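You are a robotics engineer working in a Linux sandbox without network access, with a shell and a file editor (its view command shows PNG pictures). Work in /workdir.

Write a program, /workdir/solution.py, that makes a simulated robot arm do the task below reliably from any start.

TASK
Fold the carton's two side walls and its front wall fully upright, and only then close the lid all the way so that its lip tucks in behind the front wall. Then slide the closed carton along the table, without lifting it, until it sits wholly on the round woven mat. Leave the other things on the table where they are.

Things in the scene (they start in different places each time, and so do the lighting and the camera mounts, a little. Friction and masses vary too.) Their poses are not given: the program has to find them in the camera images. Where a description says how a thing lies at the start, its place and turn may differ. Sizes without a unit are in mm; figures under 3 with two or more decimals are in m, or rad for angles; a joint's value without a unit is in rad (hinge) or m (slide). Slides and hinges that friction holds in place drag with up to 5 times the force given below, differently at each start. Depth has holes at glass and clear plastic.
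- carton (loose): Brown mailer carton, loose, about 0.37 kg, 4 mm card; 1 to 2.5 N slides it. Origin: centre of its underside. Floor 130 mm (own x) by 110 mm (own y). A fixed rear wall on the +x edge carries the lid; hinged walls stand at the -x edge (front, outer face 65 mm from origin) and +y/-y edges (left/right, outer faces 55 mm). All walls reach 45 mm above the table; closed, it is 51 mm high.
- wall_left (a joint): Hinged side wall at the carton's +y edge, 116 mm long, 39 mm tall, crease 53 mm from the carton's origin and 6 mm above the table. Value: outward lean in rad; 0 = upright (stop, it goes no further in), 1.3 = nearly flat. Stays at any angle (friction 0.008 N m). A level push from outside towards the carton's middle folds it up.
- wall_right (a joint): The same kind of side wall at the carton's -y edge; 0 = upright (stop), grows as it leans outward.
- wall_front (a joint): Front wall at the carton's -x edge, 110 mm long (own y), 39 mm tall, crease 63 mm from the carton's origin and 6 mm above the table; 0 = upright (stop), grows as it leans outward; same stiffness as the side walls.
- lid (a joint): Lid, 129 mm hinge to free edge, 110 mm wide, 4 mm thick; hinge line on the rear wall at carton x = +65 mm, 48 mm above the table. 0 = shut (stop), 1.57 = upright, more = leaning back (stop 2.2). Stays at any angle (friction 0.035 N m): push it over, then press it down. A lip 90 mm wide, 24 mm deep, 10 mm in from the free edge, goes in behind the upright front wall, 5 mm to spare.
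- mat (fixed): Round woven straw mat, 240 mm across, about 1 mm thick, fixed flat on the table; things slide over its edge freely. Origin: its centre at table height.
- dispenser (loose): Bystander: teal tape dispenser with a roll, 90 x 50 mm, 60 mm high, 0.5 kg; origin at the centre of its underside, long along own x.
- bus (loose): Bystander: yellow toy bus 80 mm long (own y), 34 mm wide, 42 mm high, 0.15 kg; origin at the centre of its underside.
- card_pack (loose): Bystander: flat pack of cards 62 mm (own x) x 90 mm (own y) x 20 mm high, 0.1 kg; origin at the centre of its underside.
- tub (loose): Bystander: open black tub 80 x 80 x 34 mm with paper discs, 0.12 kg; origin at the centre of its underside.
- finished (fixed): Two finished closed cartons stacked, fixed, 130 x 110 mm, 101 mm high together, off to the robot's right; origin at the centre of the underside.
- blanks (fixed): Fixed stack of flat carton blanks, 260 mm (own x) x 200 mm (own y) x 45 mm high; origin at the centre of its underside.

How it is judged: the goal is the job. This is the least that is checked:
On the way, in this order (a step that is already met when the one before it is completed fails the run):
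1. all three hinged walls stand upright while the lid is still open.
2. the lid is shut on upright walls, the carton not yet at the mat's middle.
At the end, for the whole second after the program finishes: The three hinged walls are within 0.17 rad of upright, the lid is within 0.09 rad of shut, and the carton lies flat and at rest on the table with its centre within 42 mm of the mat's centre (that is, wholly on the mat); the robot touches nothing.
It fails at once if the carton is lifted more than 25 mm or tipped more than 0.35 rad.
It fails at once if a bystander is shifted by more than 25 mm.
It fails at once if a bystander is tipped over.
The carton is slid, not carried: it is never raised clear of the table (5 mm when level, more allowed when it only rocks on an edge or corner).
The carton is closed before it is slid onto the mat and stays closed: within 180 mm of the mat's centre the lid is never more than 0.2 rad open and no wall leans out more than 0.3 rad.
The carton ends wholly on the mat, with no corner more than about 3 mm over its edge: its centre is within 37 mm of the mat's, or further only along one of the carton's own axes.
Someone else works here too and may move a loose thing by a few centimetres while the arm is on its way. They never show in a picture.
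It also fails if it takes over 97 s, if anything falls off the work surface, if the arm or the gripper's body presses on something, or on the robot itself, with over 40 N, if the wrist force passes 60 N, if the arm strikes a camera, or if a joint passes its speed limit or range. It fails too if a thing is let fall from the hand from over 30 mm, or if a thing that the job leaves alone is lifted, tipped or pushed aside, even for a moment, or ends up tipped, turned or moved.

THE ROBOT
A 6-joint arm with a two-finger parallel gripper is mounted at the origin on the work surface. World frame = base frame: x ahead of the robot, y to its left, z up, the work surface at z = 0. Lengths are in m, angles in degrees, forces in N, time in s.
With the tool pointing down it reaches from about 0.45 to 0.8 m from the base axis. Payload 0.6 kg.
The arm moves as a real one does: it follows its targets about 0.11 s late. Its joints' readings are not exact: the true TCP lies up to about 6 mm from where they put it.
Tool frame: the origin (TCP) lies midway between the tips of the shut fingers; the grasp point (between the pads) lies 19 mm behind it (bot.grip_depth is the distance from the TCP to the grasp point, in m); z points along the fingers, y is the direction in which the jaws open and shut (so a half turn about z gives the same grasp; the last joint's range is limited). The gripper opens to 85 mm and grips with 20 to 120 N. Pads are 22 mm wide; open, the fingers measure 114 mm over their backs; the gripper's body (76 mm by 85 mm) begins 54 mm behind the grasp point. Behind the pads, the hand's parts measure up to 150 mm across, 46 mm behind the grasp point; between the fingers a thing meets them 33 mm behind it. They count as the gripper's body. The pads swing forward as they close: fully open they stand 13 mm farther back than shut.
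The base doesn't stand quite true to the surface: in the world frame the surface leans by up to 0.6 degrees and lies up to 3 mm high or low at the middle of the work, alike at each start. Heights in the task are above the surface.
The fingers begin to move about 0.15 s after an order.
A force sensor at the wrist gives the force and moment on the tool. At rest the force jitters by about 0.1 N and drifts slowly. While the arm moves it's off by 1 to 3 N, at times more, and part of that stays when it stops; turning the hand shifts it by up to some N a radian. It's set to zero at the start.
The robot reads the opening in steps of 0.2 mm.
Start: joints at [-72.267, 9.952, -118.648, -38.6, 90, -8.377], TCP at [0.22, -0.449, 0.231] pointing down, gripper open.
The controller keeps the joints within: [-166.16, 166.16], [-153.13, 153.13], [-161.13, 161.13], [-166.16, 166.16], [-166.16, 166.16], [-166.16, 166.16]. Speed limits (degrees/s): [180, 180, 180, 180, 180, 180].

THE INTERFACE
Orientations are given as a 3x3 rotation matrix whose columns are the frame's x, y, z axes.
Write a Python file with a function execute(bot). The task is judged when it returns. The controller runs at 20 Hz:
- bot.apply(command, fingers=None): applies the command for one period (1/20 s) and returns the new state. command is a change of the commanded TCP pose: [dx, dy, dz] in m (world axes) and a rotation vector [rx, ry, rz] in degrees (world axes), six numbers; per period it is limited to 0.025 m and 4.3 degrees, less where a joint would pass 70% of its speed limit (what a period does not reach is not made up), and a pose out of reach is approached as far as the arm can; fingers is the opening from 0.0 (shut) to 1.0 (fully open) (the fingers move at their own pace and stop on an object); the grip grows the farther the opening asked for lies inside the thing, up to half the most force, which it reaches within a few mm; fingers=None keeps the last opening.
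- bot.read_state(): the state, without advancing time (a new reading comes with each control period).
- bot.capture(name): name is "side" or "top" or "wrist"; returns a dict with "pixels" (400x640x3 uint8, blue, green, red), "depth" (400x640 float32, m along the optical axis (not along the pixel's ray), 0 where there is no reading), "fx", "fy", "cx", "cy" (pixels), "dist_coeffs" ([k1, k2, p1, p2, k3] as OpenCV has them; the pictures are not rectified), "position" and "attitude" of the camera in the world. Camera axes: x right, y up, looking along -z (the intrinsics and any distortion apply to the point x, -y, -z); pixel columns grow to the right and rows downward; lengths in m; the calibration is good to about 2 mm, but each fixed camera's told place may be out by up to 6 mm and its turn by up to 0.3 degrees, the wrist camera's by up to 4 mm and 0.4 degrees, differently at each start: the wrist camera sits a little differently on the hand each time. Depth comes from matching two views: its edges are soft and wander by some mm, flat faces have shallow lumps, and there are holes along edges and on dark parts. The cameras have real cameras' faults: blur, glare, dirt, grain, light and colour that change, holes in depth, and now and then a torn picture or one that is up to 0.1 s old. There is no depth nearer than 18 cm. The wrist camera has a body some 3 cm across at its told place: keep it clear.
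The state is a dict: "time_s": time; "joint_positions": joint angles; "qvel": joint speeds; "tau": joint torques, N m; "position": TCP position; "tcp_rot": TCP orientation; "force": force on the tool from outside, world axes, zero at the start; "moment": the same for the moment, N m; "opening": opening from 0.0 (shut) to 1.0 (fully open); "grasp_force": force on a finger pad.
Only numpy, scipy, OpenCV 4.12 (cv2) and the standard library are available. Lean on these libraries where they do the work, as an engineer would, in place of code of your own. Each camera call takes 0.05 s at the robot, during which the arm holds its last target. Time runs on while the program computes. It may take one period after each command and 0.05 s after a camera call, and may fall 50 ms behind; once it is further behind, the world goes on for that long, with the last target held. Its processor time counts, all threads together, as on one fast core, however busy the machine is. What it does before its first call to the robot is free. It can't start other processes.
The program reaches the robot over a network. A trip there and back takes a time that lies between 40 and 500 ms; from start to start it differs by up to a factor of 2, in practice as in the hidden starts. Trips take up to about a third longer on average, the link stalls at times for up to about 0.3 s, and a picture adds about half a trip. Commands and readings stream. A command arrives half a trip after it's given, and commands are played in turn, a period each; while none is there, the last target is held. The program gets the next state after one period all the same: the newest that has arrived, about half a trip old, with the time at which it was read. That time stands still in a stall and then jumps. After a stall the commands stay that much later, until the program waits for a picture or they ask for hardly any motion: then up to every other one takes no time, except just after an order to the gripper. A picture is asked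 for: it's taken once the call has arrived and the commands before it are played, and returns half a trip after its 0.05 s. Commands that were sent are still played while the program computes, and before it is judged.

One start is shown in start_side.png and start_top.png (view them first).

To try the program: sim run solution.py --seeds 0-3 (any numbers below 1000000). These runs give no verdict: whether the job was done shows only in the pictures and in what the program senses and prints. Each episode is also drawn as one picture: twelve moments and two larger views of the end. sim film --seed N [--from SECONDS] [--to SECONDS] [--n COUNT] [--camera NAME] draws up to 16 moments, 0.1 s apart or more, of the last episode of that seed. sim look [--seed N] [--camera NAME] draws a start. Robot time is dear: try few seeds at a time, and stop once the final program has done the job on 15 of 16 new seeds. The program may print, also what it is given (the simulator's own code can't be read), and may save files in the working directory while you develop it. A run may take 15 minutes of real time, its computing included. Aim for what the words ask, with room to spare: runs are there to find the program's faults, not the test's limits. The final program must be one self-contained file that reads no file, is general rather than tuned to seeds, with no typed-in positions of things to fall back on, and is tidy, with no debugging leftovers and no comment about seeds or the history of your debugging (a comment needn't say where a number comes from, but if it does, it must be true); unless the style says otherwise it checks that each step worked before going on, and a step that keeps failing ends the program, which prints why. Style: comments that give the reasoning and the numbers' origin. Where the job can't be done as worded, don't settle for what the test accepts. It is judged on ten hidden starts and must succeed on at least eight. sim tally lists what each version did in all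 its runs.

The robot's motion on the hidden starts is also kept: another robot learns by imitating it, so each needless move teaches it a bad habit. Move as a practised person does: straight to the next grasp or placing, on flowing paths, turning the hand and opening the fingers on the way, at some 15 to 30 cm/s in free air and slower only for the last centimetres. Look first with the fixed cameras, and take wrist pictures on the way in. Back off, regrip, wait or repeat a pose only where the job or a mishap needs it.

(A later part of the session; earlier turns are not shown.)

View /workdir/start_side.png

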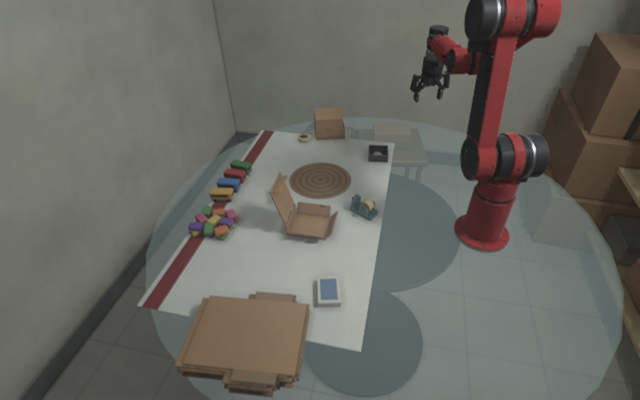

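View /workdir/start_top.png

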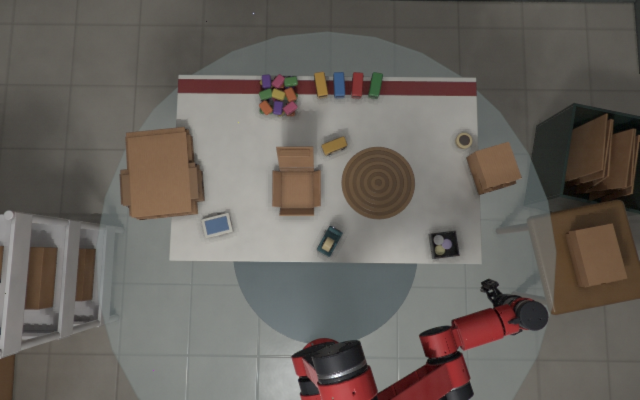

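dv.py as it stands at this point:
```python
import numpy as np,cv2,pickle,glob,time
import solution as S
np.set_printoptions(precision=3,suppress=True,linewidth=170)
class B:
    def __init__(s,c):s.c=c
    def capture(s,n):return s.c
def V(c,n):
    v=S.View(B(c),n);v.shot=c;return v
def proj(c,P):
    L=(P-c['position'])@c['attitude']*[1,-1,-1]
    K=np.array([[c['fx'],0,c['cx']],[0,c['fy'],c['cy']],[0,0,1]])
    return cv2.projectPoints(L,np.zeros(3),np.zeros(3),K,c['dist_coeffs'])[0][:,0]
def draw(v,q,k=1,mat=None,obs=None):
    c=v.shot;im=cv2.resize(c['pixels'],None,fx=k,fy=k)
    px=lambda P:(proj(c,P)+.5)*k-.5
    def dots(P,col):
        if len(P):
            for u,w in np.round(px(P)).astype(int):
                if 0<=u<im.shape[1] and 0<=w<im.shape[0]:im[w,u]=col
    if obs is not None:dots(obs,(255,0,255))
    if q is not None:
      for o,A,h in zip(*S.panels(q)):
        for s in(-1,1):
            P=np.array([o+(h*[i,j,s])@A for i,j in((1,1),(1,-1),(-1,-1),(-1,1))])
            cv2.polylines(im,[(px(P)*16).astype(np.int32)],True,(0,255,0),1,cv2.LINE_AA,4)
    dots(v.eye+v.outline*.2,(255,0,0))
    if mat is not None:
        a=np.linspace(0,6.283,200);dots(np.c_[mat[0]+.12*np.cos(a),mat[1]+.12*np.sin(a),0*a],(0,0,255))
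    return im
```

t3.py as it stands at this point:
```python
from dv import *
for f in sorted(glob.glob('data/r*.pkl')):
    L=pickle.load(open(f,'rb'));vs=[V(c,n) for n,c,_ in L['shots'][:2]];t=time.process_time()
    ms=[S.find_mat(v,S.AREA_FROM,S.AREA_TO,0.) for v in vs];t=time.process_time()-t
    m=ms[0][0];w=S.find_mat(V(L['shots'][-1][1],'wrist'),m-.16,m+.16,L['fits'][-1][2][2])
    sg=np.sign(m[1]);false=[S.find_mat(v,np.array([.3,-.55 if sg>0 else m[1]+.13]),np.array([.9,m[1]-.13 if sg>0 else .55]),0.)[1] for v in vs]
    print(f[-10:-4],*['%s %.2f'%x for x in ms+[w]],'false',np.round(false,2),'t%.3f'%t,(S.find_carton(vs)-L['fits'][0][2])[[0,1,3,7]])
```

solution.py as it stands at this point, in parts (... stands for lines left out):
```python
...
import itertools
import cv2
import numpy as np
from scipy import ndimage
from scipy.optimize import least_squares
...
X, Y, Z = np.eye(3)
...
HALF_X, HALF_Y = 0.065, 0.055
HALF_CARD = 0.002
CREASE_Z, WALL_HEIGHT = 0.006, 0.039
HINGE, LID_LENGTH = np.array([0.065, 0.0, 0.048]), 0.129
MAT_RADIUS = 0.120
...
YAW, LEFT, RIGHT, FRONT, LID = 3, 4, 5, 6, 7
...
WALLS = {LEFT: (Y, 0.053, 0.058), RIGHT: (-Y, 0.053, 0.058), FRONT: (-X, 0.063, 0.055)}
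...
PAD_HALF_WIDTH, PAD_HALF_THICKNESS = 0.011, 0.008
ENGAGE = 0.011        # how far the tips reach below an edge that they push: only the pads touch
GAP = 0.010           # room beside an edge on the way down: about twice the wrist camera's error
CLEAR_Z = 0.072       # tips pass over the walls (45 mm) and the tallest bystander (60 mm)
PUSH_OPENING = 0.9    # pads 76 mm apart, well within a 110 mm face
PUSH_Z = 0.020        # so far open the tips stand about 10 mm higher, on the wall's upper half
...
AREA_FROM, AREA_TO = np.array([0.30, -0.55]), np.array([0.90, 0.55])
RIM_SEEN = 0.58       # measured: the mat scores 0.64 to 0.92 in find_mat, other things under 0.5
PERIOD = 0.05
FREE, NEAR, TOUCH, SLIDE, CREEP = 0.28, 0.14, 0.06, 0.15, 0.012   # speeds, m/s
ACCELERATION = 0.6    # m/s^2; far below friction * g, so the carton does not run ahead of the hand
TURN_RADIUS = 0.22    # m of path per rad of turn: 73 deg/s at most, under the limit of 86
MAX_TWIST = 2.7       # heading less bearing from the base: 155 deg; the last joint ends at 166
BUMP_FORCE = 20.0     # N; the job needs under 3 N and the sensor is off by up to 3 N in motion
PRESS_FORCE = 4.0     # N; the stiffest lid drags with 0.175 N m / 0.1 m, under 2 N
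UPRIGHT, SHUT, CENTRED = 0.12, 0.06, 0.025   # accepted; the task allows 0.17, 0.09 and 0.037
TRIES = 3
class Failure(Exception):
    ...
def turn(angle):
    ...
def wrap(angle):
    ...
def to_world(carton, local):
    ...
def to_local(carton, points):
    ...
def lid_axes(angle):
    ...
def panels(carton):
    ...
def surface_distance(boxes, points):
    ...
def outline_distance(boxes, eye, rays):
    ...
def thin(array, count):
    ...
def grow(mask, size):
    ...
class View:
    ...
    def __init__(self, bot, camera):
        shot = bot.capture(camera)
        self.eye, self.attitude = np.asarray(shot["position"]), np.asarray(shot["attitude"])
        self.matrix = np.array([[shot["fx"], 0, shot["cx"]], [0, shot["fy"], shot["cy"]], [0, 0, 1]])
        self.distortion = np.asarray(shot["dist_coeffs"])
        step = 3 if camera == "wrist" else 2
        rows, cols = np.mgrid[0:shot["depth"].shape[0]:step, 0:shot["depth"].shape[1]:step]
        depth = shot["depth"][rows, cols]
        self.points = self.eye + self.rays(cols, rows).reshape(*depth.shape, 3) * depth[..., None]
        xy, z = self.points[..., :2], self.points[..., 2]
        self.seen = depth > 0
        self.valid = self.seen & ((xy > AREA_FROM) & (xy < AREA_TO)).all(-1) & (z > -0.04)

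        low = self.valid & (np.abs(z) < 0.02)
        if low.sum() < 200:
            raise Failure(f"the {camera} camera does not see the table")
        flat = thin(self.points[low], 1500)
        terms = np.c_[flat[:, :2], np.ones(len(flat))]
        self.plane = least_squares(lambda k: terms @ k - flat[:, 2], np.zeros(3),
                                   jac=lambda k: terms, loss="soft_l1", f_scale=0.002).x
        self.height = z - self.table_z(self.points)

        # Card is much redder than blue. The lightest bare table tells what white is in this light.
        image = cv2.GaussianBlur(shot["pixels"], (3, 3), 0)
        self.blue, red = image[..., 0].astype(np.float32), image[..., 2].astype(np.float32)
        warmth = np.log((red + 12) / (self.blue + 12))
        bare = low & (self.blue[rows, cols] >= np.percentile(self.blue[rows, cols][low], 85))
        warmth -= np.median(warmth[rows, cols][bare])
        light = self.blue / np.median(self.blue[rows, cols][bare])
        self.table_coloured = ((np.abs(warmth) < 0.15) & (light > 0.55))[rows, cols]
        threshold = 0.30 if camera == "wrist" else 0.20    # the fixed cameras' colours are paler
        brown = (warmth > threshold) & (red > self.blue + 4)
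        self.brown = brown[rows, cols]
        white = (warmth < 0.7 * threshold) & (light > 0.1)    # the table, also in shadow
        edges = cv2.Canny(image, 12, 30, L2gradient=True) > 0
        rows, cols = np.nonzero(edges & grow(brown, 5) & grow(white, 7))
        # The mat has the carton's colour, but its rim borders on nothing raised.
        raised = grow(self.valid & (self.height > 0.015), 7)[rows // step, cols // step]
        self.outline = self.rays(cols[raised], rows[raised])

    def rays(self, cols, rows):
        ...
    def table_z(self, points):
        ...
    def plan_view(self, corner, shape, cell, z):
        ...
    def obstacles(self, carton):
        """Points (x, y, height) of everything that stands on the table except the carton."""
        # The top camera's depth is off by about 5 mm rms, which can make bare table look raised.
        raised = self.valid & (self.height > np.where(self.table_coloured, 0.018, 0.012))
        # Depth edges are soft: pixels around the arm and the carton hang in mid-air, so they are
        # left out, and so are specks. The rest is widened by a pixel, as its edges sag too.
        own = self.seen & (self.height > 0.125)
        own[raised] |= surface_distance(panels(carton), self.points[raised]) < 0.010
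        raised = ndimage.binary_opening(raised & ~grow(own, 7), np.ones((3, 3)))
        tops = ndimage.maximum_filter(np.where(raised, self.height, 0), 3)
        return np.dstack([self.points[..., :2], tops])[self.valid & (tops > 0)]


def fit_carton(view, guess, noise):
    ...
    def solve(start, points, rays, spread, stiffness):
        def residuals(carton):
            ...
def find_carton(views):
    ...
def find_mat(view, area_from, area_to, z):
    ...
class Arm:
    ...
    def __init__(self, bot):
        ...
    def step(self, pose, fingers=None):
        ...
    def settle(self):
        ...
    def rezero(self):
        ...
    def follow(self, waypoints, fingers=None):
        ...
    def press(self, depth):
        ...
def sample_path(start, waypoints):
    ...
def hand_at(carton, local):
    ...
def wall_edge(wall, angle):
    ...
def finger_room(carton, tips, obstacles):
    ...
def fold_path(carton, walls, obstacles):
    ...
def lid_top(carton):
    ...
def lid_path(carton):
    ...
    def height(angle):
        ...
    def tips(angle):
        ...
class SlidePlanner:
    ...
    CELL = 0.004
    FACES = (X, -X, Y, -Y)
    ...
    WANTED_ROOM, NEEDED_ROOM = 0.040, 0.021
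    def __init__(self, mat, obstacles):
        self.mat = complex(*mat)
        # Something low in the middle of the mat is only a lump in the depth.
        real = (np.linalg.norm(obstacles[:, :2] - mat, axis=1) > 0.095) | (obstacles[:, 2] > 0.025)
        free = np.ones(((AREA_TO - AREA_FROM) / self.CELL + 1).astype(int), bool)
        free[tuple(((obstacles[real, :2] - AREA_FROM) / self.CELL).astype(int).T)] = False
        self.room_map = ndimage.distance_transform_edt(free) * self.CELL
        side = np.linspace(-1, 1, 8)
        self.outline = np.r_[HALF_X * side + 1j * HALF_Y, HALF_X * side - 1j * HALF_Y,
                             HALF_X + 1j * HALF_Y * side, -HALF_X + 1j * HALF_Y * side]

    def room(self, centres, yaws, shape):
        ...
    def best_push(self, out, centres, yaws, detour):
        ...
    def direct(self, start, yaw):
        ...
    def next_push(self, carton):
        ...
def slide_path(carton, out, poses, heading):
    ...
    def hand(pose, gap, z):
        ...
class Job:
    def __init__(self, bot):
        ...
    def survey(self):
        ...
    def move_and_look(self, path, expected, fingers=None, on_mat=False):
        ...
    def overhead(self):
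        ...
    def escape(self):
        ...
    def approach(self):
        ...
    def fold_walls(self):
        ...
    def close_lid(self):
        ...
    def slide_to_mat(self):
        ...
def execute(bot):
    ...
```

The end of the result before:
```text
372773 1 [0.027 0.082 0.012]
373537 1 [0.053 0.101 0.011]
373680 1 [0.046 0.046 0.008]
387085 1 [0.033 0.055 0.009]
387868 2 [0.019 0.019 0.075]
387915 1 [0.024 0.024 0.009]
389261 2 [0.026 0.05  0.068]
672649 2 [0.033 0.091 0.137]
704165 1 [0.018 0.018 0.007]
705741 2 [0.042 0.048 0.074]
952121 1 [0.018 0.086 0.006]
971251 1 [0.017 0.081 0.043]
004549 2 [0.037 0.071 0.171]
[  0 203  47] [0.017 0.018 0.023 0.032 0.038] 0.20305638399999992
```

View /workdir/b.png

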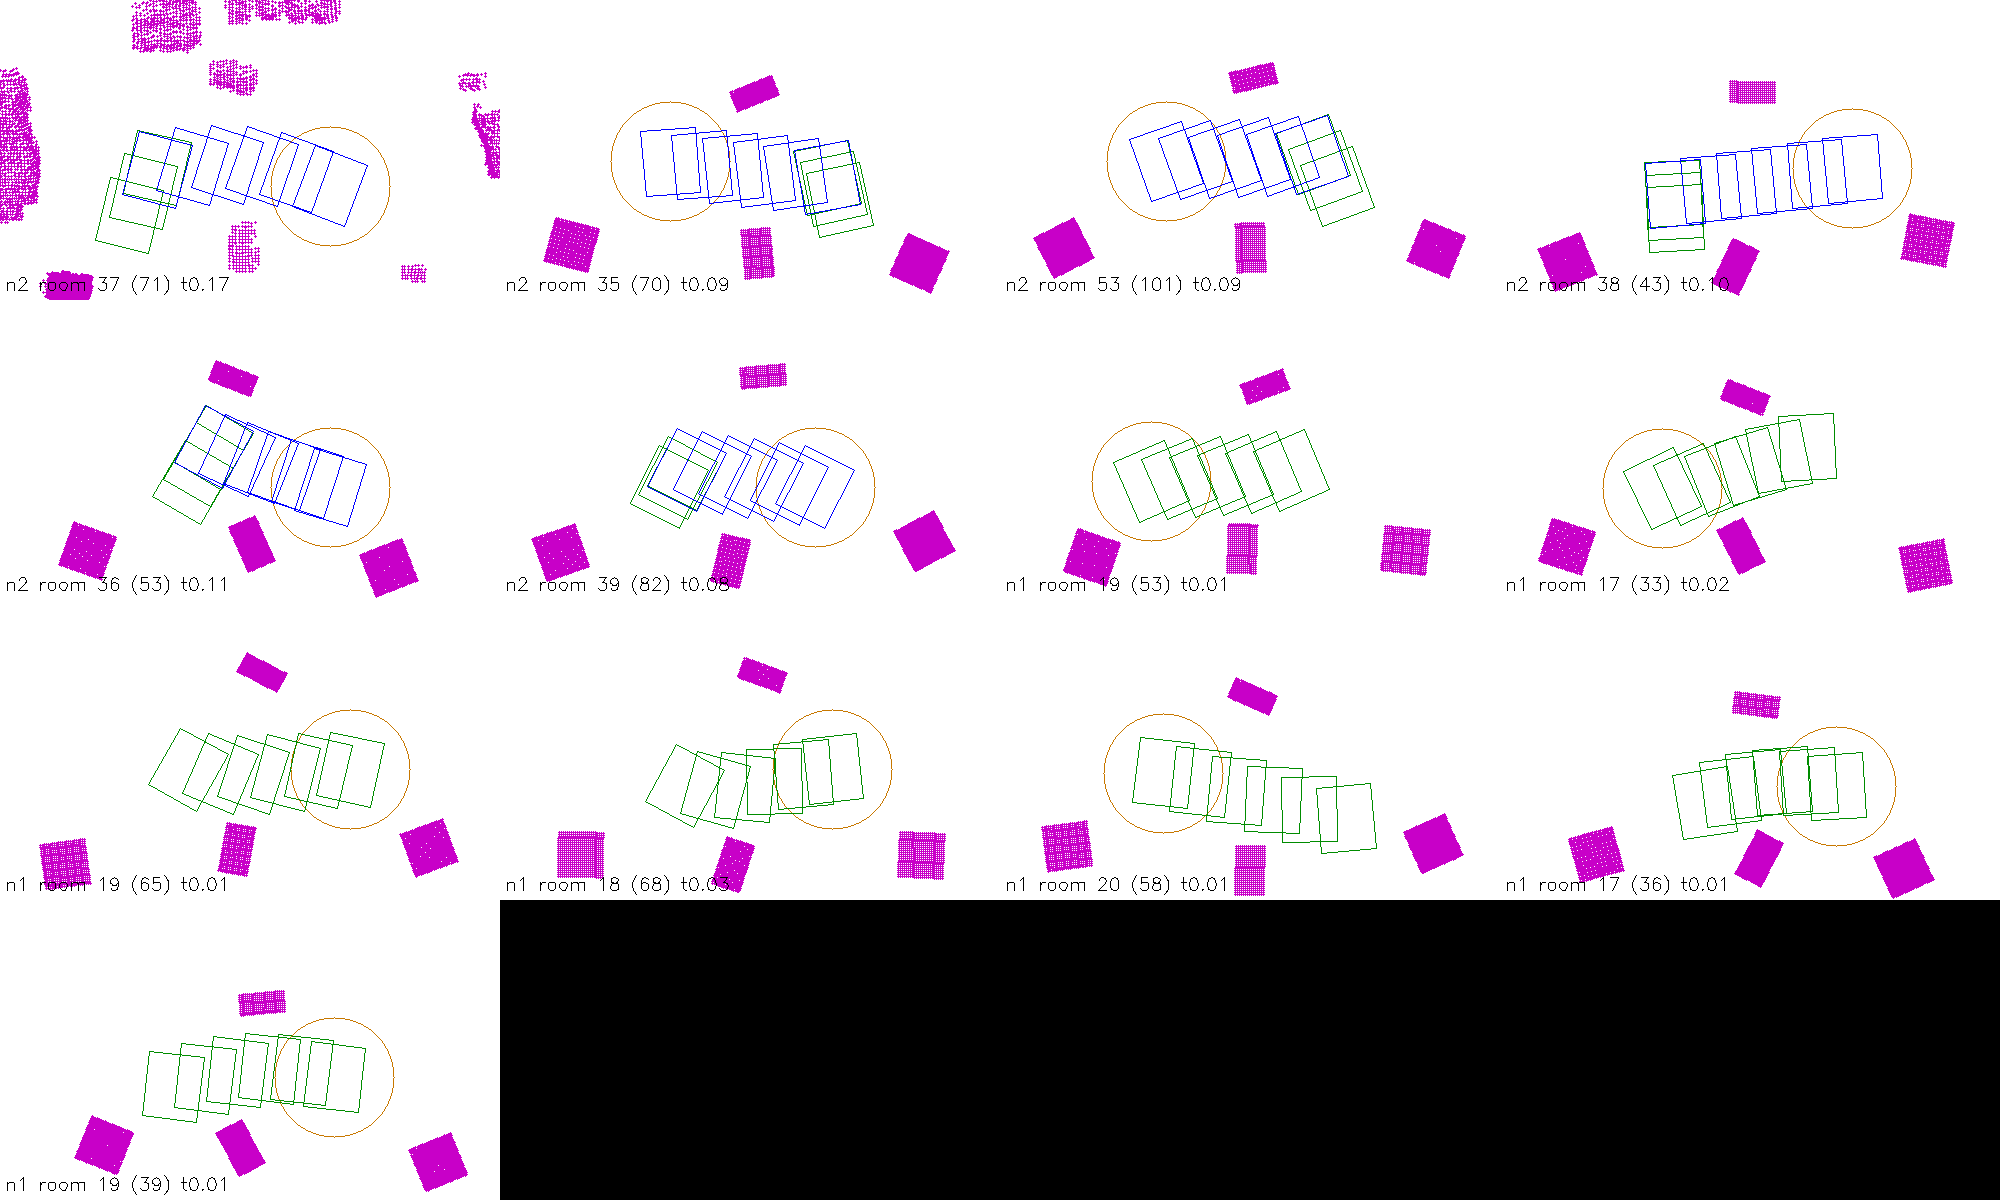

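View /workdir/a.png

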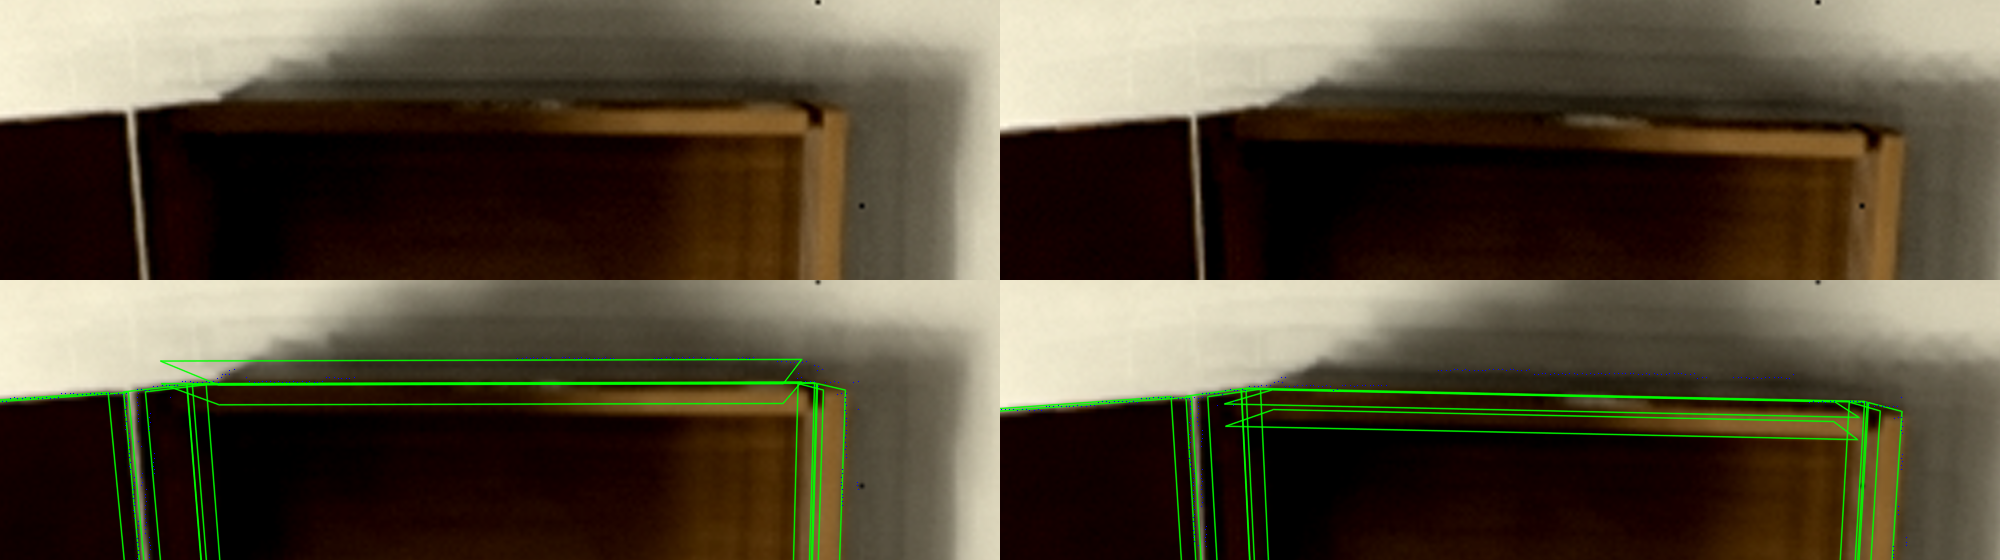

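```bash
cd /workdir; python3 - <<'E'
s=open('solution.py').read()
def rep(a,b):
    global s
    assert s.count(a)==1,a
    s=s.replace(a,b)
def between(a,b,new):
    global s
    i=s.index(a);j=s.index(b,i);s=s[:i]+new+s[j:]
between("        self.points = self.eye +","        low = self.valid",'''        self.seen = depth > 0
        rays = self.rays(cols, rows).reshape(*depth.shape, 3)
        # A pixel without depth is put 30 mm up, about where the top of a bystander would be.
        depth = np.where(self.seen, depth, (0.03 - self.eye[2]) / np.minimum(rays[..., 2], -0.01))
        self.points = self.eye + rays * depth[..., None]
        xy, z = self.points[..., :2], self.points[..., 2]
        self.in_area = ((xy > AREA_FROM) & (xy < AREA_TO)).all(-1) & (z > -0.04)
        self.valid = self.seen & self.in_area

''')
between("        # Card is much redder","        self.table_coloured",'''        # Card is much redder than blue and, unlike the shadows of a warm lamp, redder than green.
        # The lightest bare table tells what white is in this light.
        image = cv2.GaussianBlur(shot["pixels"], (3, 3), 0)
        self.blue, green, red = cv2.split(image.astype(np.float32))
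        bare = low & (self.blue[rows, cols] >= np.percentile(self.blue[rows, cols][low], 85))
        warmth, redness = np.log((red + 12) / (self.blue + 12)), np.log((red + 12) / (green + 12))
        warmth -= np.median(warmth[rows, cols][bare])
        redness -= np.median(redness[rows, cols][bare])
        light = self.blue / np.median(self.blue[rows, cols][bare])
''')
rep("brown = (warmth > threshold) & (red > self.blue + 4)","brown = (warmth > threshold) & (redness > threshold / 3) & (red > self.blue + 4)")
rep('''        raised = ndimage.binary_opening(raised & ~grow(own, 7), np.ones((3, 3)))
''','''        raised &= ~grow(own, 7)
        raised |= grow(raised, 5) & ~self.seen & ~self.table_coloured    # holes on dark things
        raised = ndimage.binary_opening(raised & ~grow(own, 7), np.ones((3, 3)))
''')
rep("[self.valid & (tops > 0)]","[self.in_area & (tops > 0)]")
rep('''        free = np.ones(((AREA_TO - AREA_FROM) / self.CELL + 1).astype(int), bool)
        free[tuple(((obstacles[real, :2] - AREA_FROM) / self.CELL).astype(int).T)] = False
''','''        free = np.ones(((AREA_TO - AREA_FROM) / self.CELL + 2).astype(int), bool)
        free[tuple(np.round((obstacles[real, :2] - AREA_FROM) / self.CELL).astype(int).T)] = False
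''')
open('solution.py','w').write(s)
E
cat > t5.py <<'E'
from dv import *
ims=[];R=[];pl=[]
for f in sorted(glob.glob('data/r*.pkl')):
    L=pickle.load(open(f,'rb'));row=[]
    for k,(i,g,q) in enumerate(L['fits']):
        n,c,_=L['shots'][i]
        if k==2 and n=='wrist':R.append(S.fit_carton(V(c,n),g.copy(),.002)[4:7])
        if k in(1,3) and n=='wrist':row.append(np.abs(S.fit_carton(V(c,n),g.copy(),.002)-q)[[0,1,3]])
    c,m,o,_=L['plans'][0];o=[]
    for j,(n,sh,_) in enumerate(L['shots']):
        q=[x[2] for x in L['fits'] if x[0]<=j][-1]
        if n!='side' and j<len(L['shots'])-1:o.append(V(sh,n).obstacles(q))
    v=V(L['shots'][0][1],'top');q=S.find_carton([v,V(L['shots'][1][1],'side')]);m=S.find_mat(v,S.AREA_FROM,S.AREA_TO,0)[0]
    o=np.vstack(o);out,P=S.SlidePlanner(m,o).next_push(c)
    print(f[-10:-4],np.max(row,0),R[-1],(q-L['fits'][0][2])[[0,1,3]],out,'direct' if np.linalg.norm(P[-1,:2]-m)<.01 else 'TWO')
    u,w=proj(v.shot,np.array([[.5,0,0.]]))[0].astype(int)*2
    ims.append(draw(v,None,2,None,o[::1])[w-190:w+140,u-245:u+245])
ims=ims[:15]+[ims[15]]+ims[-4:]
cv2.imwrite('a.png',np.vstack([np.hstack(ims[i:i+4]) for i in range(0,len(ims),4)]))
E
OMP_NUM_THREADS=1 python3 t5.py
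```

View /workdir/a.png

```text
941289 [0.001 0.    0.001] [-0.013  0.029  0.024] [-0.001 -0.     0.007] [-0. -1. -0.] direct
941316 [0.001 0.001 0.001] [-0.03   0.05   0.035] [ 0.001  0.002 -0.01 ] [0. 1. 0.] direct
084203 [0.    0.    0.001] [-0.008 -0.044  0.022] [-0.  0.  0.] [-0. -1. -0.] direct
084313 [0. 0. 0.] [0.007 0.016 0.019] [-0.     0.     0.002] [0. 1. 0.] direct
084760 [0.    0.    0.002] [-0.008  0.045  0.032] [-0. -0. -0.] [0. 1. 0.] direct
084922 [0. 0. 0.] [-0.011  0.018  0.031] [ 0.    -0.     0.002] [-0. -1. -0.] direct
102103 [0.    0.    0.004] [-0.028  0.023  0.014] [ 0.     0.    -0.003] [-0. -1. -0.] direct
102611 [0.    0.    0.001] [-0.006  0.035  0.024] [ 0.001 -0.    -0.002] [0. 1. 0.] direct
372335 [0. 0. 0.] [-0.022  0.031  0.03 ] [ 0. -0.  0.] [-1. -0. -0.] TWO
372773 [0.    0.    0.002] [-0.008  0.031  0.035] [ 0.     0.    -0.002] [-0. -1. -0.] direct
373537 [0.    0.    0.001] [-0.015 -0.015  0.019] [ 0.    -0.     0.001] [0. 1. 0.] direct
373680 [0.    0.    0.001] [-0.024  0.025  0.02 ] [-0.    -0.     0.001] [0. 1. 0.] direct
387085 [0. 0. 0.] [ 0.063 -0.028  0.023] [-0.    -0.     0.002] [-0. -1. -0.] direct
387868 [0. 0. 0.] [-0.003 -0.018  0.035] [-0.  0.  0.] [-1. -0. -0.] TWO
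387915 [0.    0.    0.001] [-0.017 -0.009  0.048] [ 0.     0.    -0.005] [-0. -1. -0.] direct
389261 [0.    0.    0.001] [-0.016  0.036  0.009] [ 0. -0. -0.] [-1. -0. -0.] TWO
672649 [0.    0.    0.001] [-0.029  0.046  0.031] [ 0.    -0.    -0.001] [-1. -0. -0.] TWO
704165 [0.    0.    0.001] [-0.007  0.615  0.068] [ 0.     0.    -0.005] [-0. -1. -0.] direct
705741 [0.001 0.001 0.002] [ 0.602  0.048 -0.005] [ 0.    -0.    -0.001] [0. 1. 0.] TWO
952121 [0. 0. 0.] [-0.031  0.06   0.028] [ 0. -0. -0.] [0. 1. 0.] direct
971251 [0. 0. 0.] [-0.011  0.021  0.028] [-0.  0. -0.] [-1. -0. -0.] TWO
004549 [0. 0. 0.] [-0.018  0.045  0.054] [ 0. -0.  0.] [-1. -0. -0.] TWO
```

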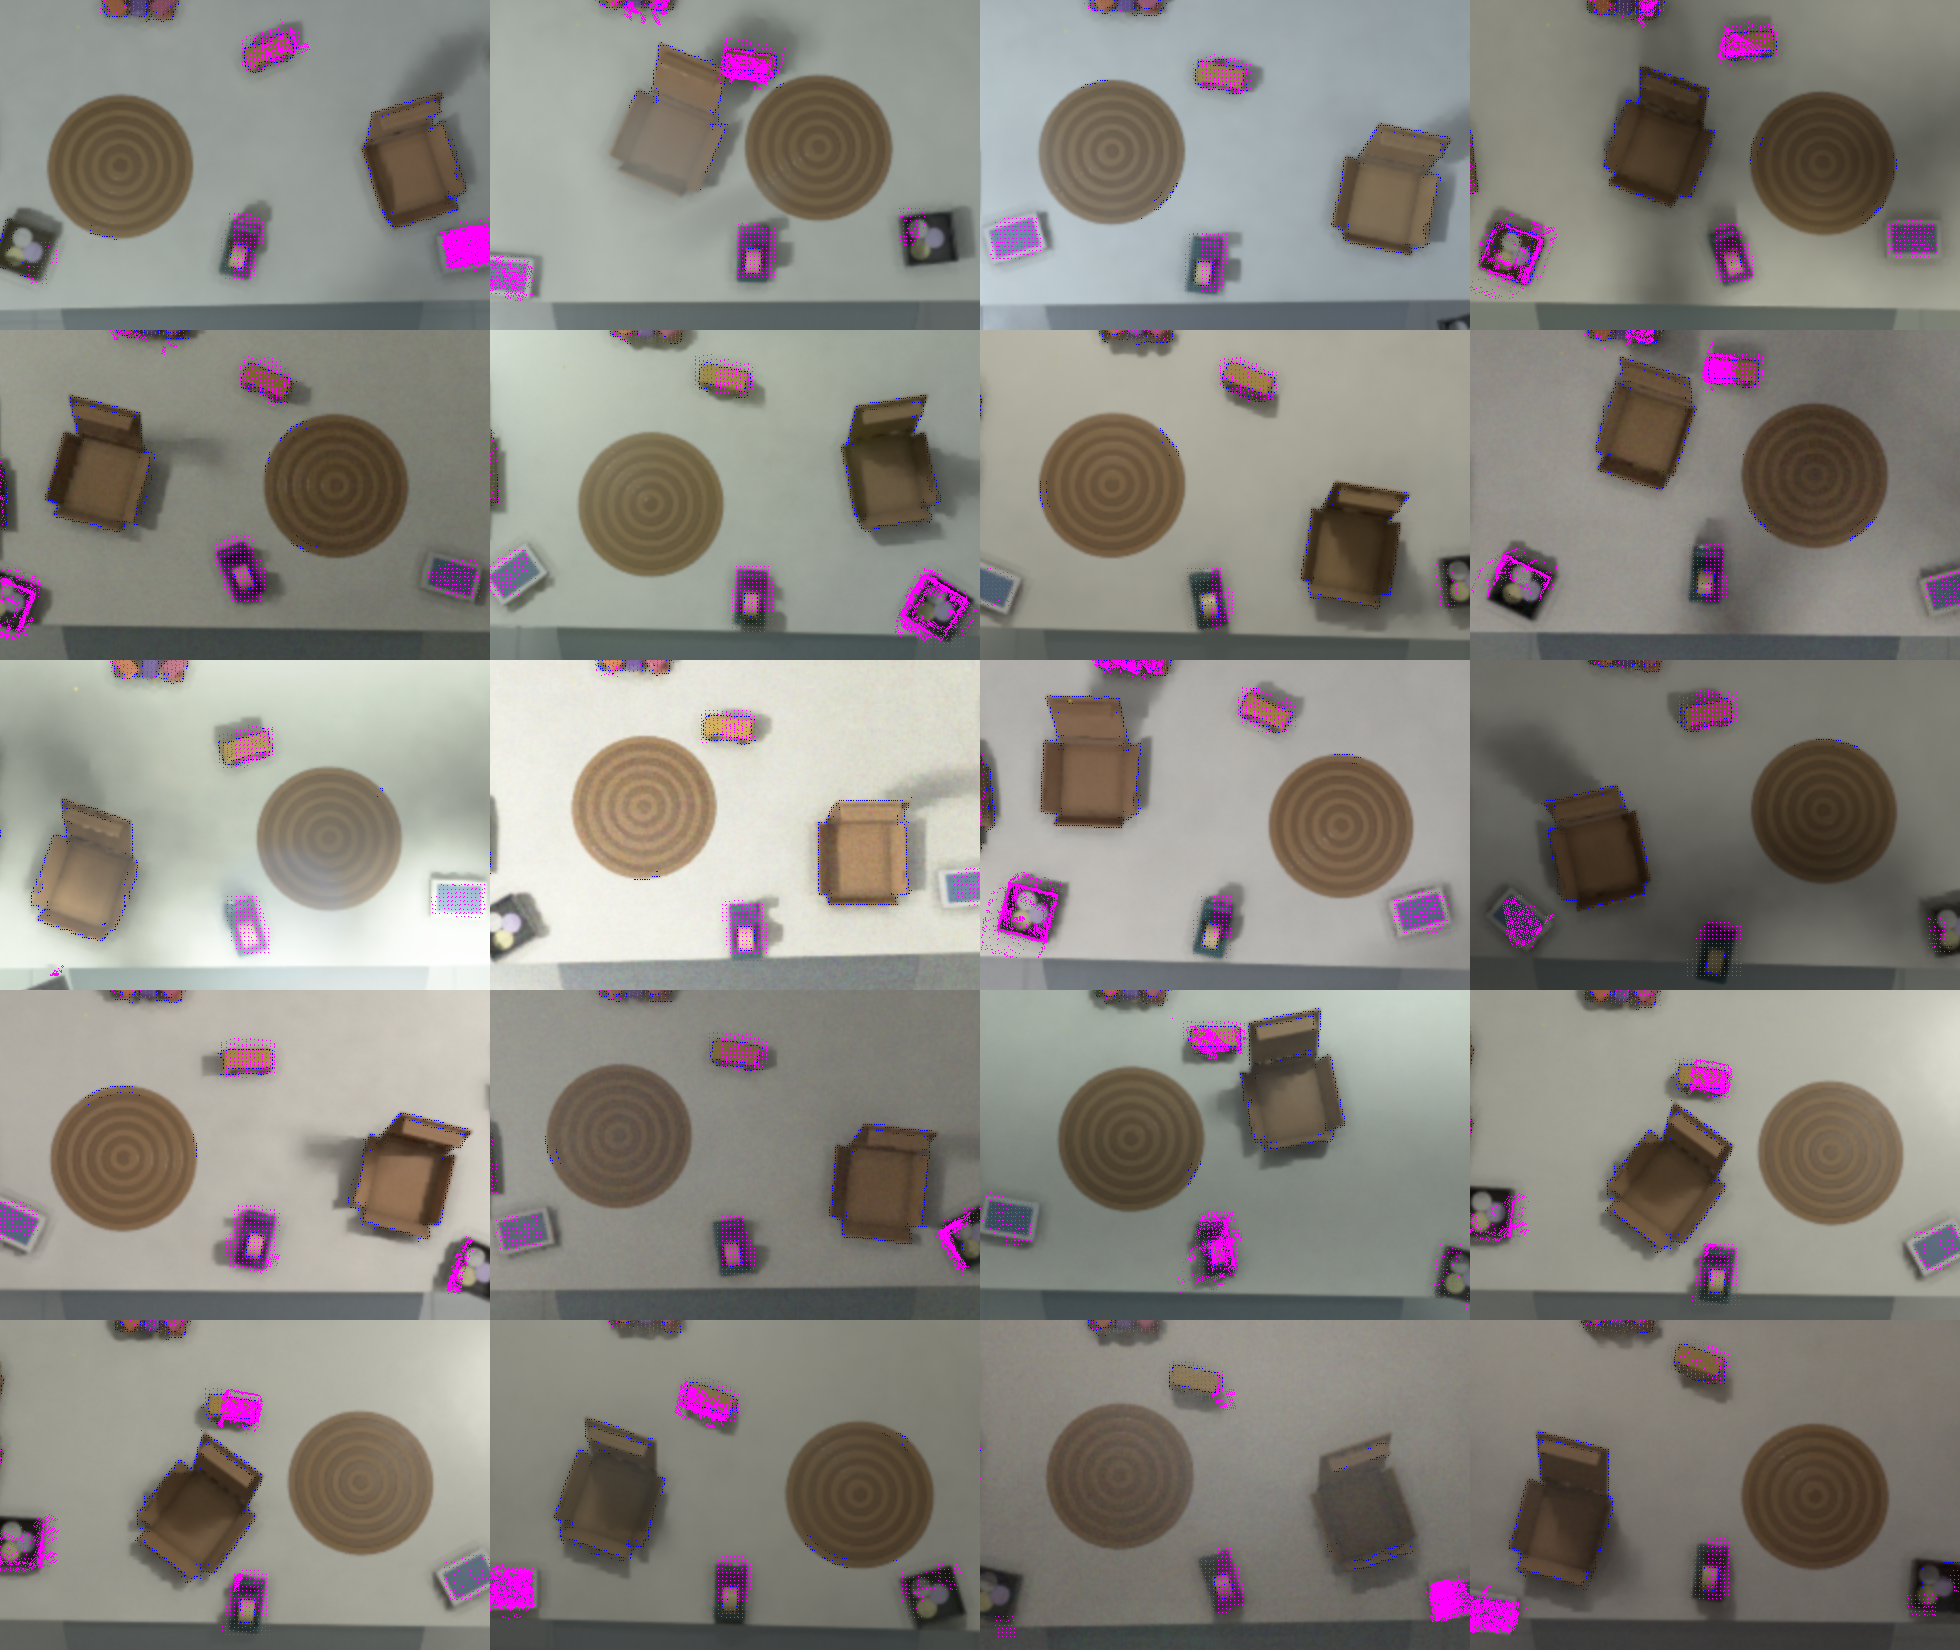

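```bash
cd /workdir; cat > ov.py <<'E'
import cv2,glob,numpy as np,sys,os,subprocess
ims=[];ends=[]
for s in map(int,sys.argv[1:]):
    p=subprocess.run(f'sim film --seed {s} --n 2 --camera top',shell=True,capture_output=True,text=True).stdout.split()[-1]
    im=cv2.imread(p,0);a,b=im[85:345,135:485],im[85:345,735:1085]
    o=cv2.resize(np.dstack([b,b,a]),None,fx=1.4,fy=1.4,interpolation=cv2.INTER_CUBIC);cv2.putText(o,str(s),(5,25),0,.8,(0,255,255),2)
    e=cv2.imread(max(glob.glob('pics/film_*_%d.png'%s),key=os.path.getmtime))[675:,:600]
    ims+=[o,cv2.resize(e,(490,364))]
ims+=[ims[0]*0]*(-len(ims)%4)
cv2.imwrite('a.png',np.vstack([np.hstack(ims[i:i+4]) for i in range(0,len(ims),4)]))
E
cat solution.py hook.py > dbg.py; for s in 112 115 13 11; do sim run dbg.py --seeds $s | grep -v drawn; done; python3 ov.py 112 115 13 11
```

View /workdir/a.png

```text
seed 112: ran (38.14 s, 0.17 s of it while the program computed)
  peaks (forces smoothed over 0.04 s; joint_speed as a share of its limit): {'wrist_N': 17.27, 'joint_speed': 0.41}
  printed:
    t0.0 [ 0.469  0.246  0.005 -0.247  0.523  0.306  0.498  1.989] d mm [-2.6  3.3  5.3] yaw 0.002
      mat (array([ 0.528, -0.16 ]), np.float32(0.89215887))
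    t4.7 [ 0.463  0.24  -0.006 -0.231  0.534  0.327  0.642  2.026] d mm [-4.5 -6.8 -5.7] yaw 0.016
    t13.2 [ 0.472  0.24  -0.006 -0.225 -0.007  0.121  0.058  1.993] d mm [2.9 0.2 0. ] yaw 0.006
    t17.1 [ 0.473  0.244 -0.006 -0.239 -0.001 -0.076  0.05   1.996] d mm [ 0.3 -2.3  0. ] yaw -0.014
      press None from 0.0472 to 0.0433 read 0.0457
    t23.3 [ 0.47   0.245 -0.006 -0.246 -0.    -0.076  0.05   0.002] d mm [-3.2  0.5 -0.2] yaw -0.007
      push [-1. -0. -0.] [ 0.564  0.188 -0.246]
    t29.0 [ 0.563  0.187 -0.005 -0.243 -0.    -0.076  0.055 -0.009] d mm [-0.5 -1.2  0.8] yaw 0.003
      mat (array([ 0.563, -0.155]), np.float32(0.21857429))
      push [0. 1. 0.] [ 0.528 -0.16  -0.243]
    t35.8 [ 0.522 -0.155 -0.003 -0.205 -0.    -0.076  0.055  0.004] d mm [-7.4  3.3  1.8] yaw 0.038
      mat (array([ 0.521, -0.158]), np.float32(0.84002614))
    done: the closed carton is 3 mm from the mat's centre
    /workdir/data/r1799219226309.pkl
1 run
seed 115: ran (30.69 s, 0.17 s of it while the program computed)
  peaks (forces smoothed over 0.04 s; joint_speed as a share of its limit): {'wrist_N': 15.48, 'joint_speed': 0.41}
  printed:
    t0.0 [ 0.487 -0.216  0.007  0.291  0.433  0.579  0.34   1.707] d mm [-7.8  2.8  7.2] yaw 0.002
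      mat (array([0.564, 0.173]), np.float32(0.8441256))
    t3.1 [ 0.487 -0.216 -0.007  0.304  0.459  0.37   0.376  1.805] d mm [ 0.4 -0.  -6.9] yaw 0.013
    t11.2 [ 0.499 -0.215 -0.007  0.295 -0.028  0.033  0.042  1.781] d mm [ 5.9 -0.9  0.3] yaw -0.009
      press None from 0.0463 to 0.0463 read 0.0494
    t15.9 [ 0.496 -0.216 -0.006  0.301 -0.028  0.028  0.041  0.002] d mm [-3.  -0.4  0.1] yaw 0.006
      push [-1. -0. -0.] [ 0.562 -0.171  0.301]
    t21.5 [ 0.559 -0.17  -0.009  0.299 -0.028  0.028  0.026  0.025] d mm [-3.3  1.8 -2. ] yaw -0.002
      mat (array([0.578, 0.181]), np.float32(0.3024487))
      push [-0. -1. -0.] [ 0.564  0.173 -0.001]
    t28.5 [ 0.562  0.169 -0.01   0.006 -0.028  0.028  0.026  0.003] d mm [-1.8 -4.1 -1.3] yaw 0.007
      mat (array([0.56 , 0.169]), np.float32(0.8138579))
    done: the closed carton is 2 mm from the mat's centre
    /workdir/data/r1799219250240.pkl
1 run
seed 13: ran (32.22 s, 0.1 s of it while the program computed)
  peaks (forces smoothed over 0.04 s; joint_speed as a share of its limit): {'wrist_N': 19.64, 'joint_speed': 0.42}; upsets: ['carton was moved 32 mm at 1.8 s']
  printed:
    t0.0 [ 0.487 -0.233  0.002 -0.124  0.658  0.37   0.595  1.636] d mm [ 4.5 -2.1  2. ] yaw 0.036
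      mat (array([0.579, 0.194]), np.float32(0.86175))
    t3.2 [ 0.461 -0.259 -0.001 -0.126  0.661  0.415  0.633  1.666] d mm [-23.1 -28.3  -0.7] yaw -0.002
    t11.5 [ 0.468 -0.261 -0.001 -0.13  -0.02   0.013  0.031  1.641] d mm [ 1.3  0.8 -0.5] yaw -0.004
      press None from 0.0517 to 0.0475 read 0.0499
    t17.0 [ 0.465 -0.261  0.    -0.126 -0.02   0.02   0.033  0.002] d mm [-2.2 -0.7  1.2] yaw 0.003
      push [-1. -0. -0.] [ 0.544 -0.247 -0.126]
    t22.4 [ 0.543 -0.251 -0.001 -0.128 -0.02   0.02   0.033  0.041] d mm [-0.5 -3.8 -1.3] yaw -0.002
      mat (array([0.47 , 0.184]), np.float32(0.10497024))
      push [-0. -1. -0.] [ 0.579  0.194 -0.128]
    t30.0 [ 0.58   0.194 -0.005 -0.126 -0.02   0.02   0.033  0.041] d mm [ 1.4  0.1 -3.6] yaw 0.002
      mat (array([0.572, 0.193]), np.float32(0.84951127))
    done: the closed carton is 8 mm from the mat's centre
    /workdir/data/r1799219274963.pkl
1 run
seed 11: ran (32.68 s, 0.29 s of it while the program computed)
  peaks (forces smoothed over 0.04 s; joint_speed as a share of its limit): {'wrist_N': 20.04, 'joint_speed': 0.38}
  printed:
    t0.0 [ 0.447  0.259  0.002 -0.329  0.585  0.413  0.43   1.87 ] d mm [ -9.4 -18.9   2.3] yaw 0.093
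      mat (array([ 0.522, -0.136]), np.float32(0.83526796))
    t4.7 [ 0.452  0.266 -0.008 -0.334  0.519  0.444  0.507  1.886] d mm [ 2.5  8.2 -7.8] yaw -0.006
    t13.0 [ 0.461  0.269 -0.006 -0.338 -0.022 -0.015  0.026  1.874] d mm [1.8 4.  1.4] yaw -0.004
      press None from 0.0464 to 0.0430 read 0.0454
    t18.4 [ 0.459  0.27  -0.007 -0.345 -0.022 -0.015  0.025  0.01 ] d mm [-2.2 -0.4 -0.3] yaw -0.007
      push [-1. -0. -0.] [ 0.547  0.204 -0.345]
    t23.9 [ 0.541  0.201 -0.006 -0.347 -0.022 -0.015  0.025  0.018] d mm [-4.4 -4.6  0.5] yaw -0.002
      mat (array([ 0.539, -0.137]), np.float32(0.3795454))
      push [0. 1. 0.] [ 0.522 -0.136 -0.047]
    t30.8 [ 0.527 -0.138 -0.002 -0.086 -0.022 -0.015  0.025 -0.004] d mm [ 4.7 -1.7  4.2] yaw -0.040
      mat (array([ 0.53 , -0.134]), np.float32(0.8270648))
    done: the closed carton is 5 mm from the mat's centre
    /workdir/data/r1799219301489.pkl
1 run
```

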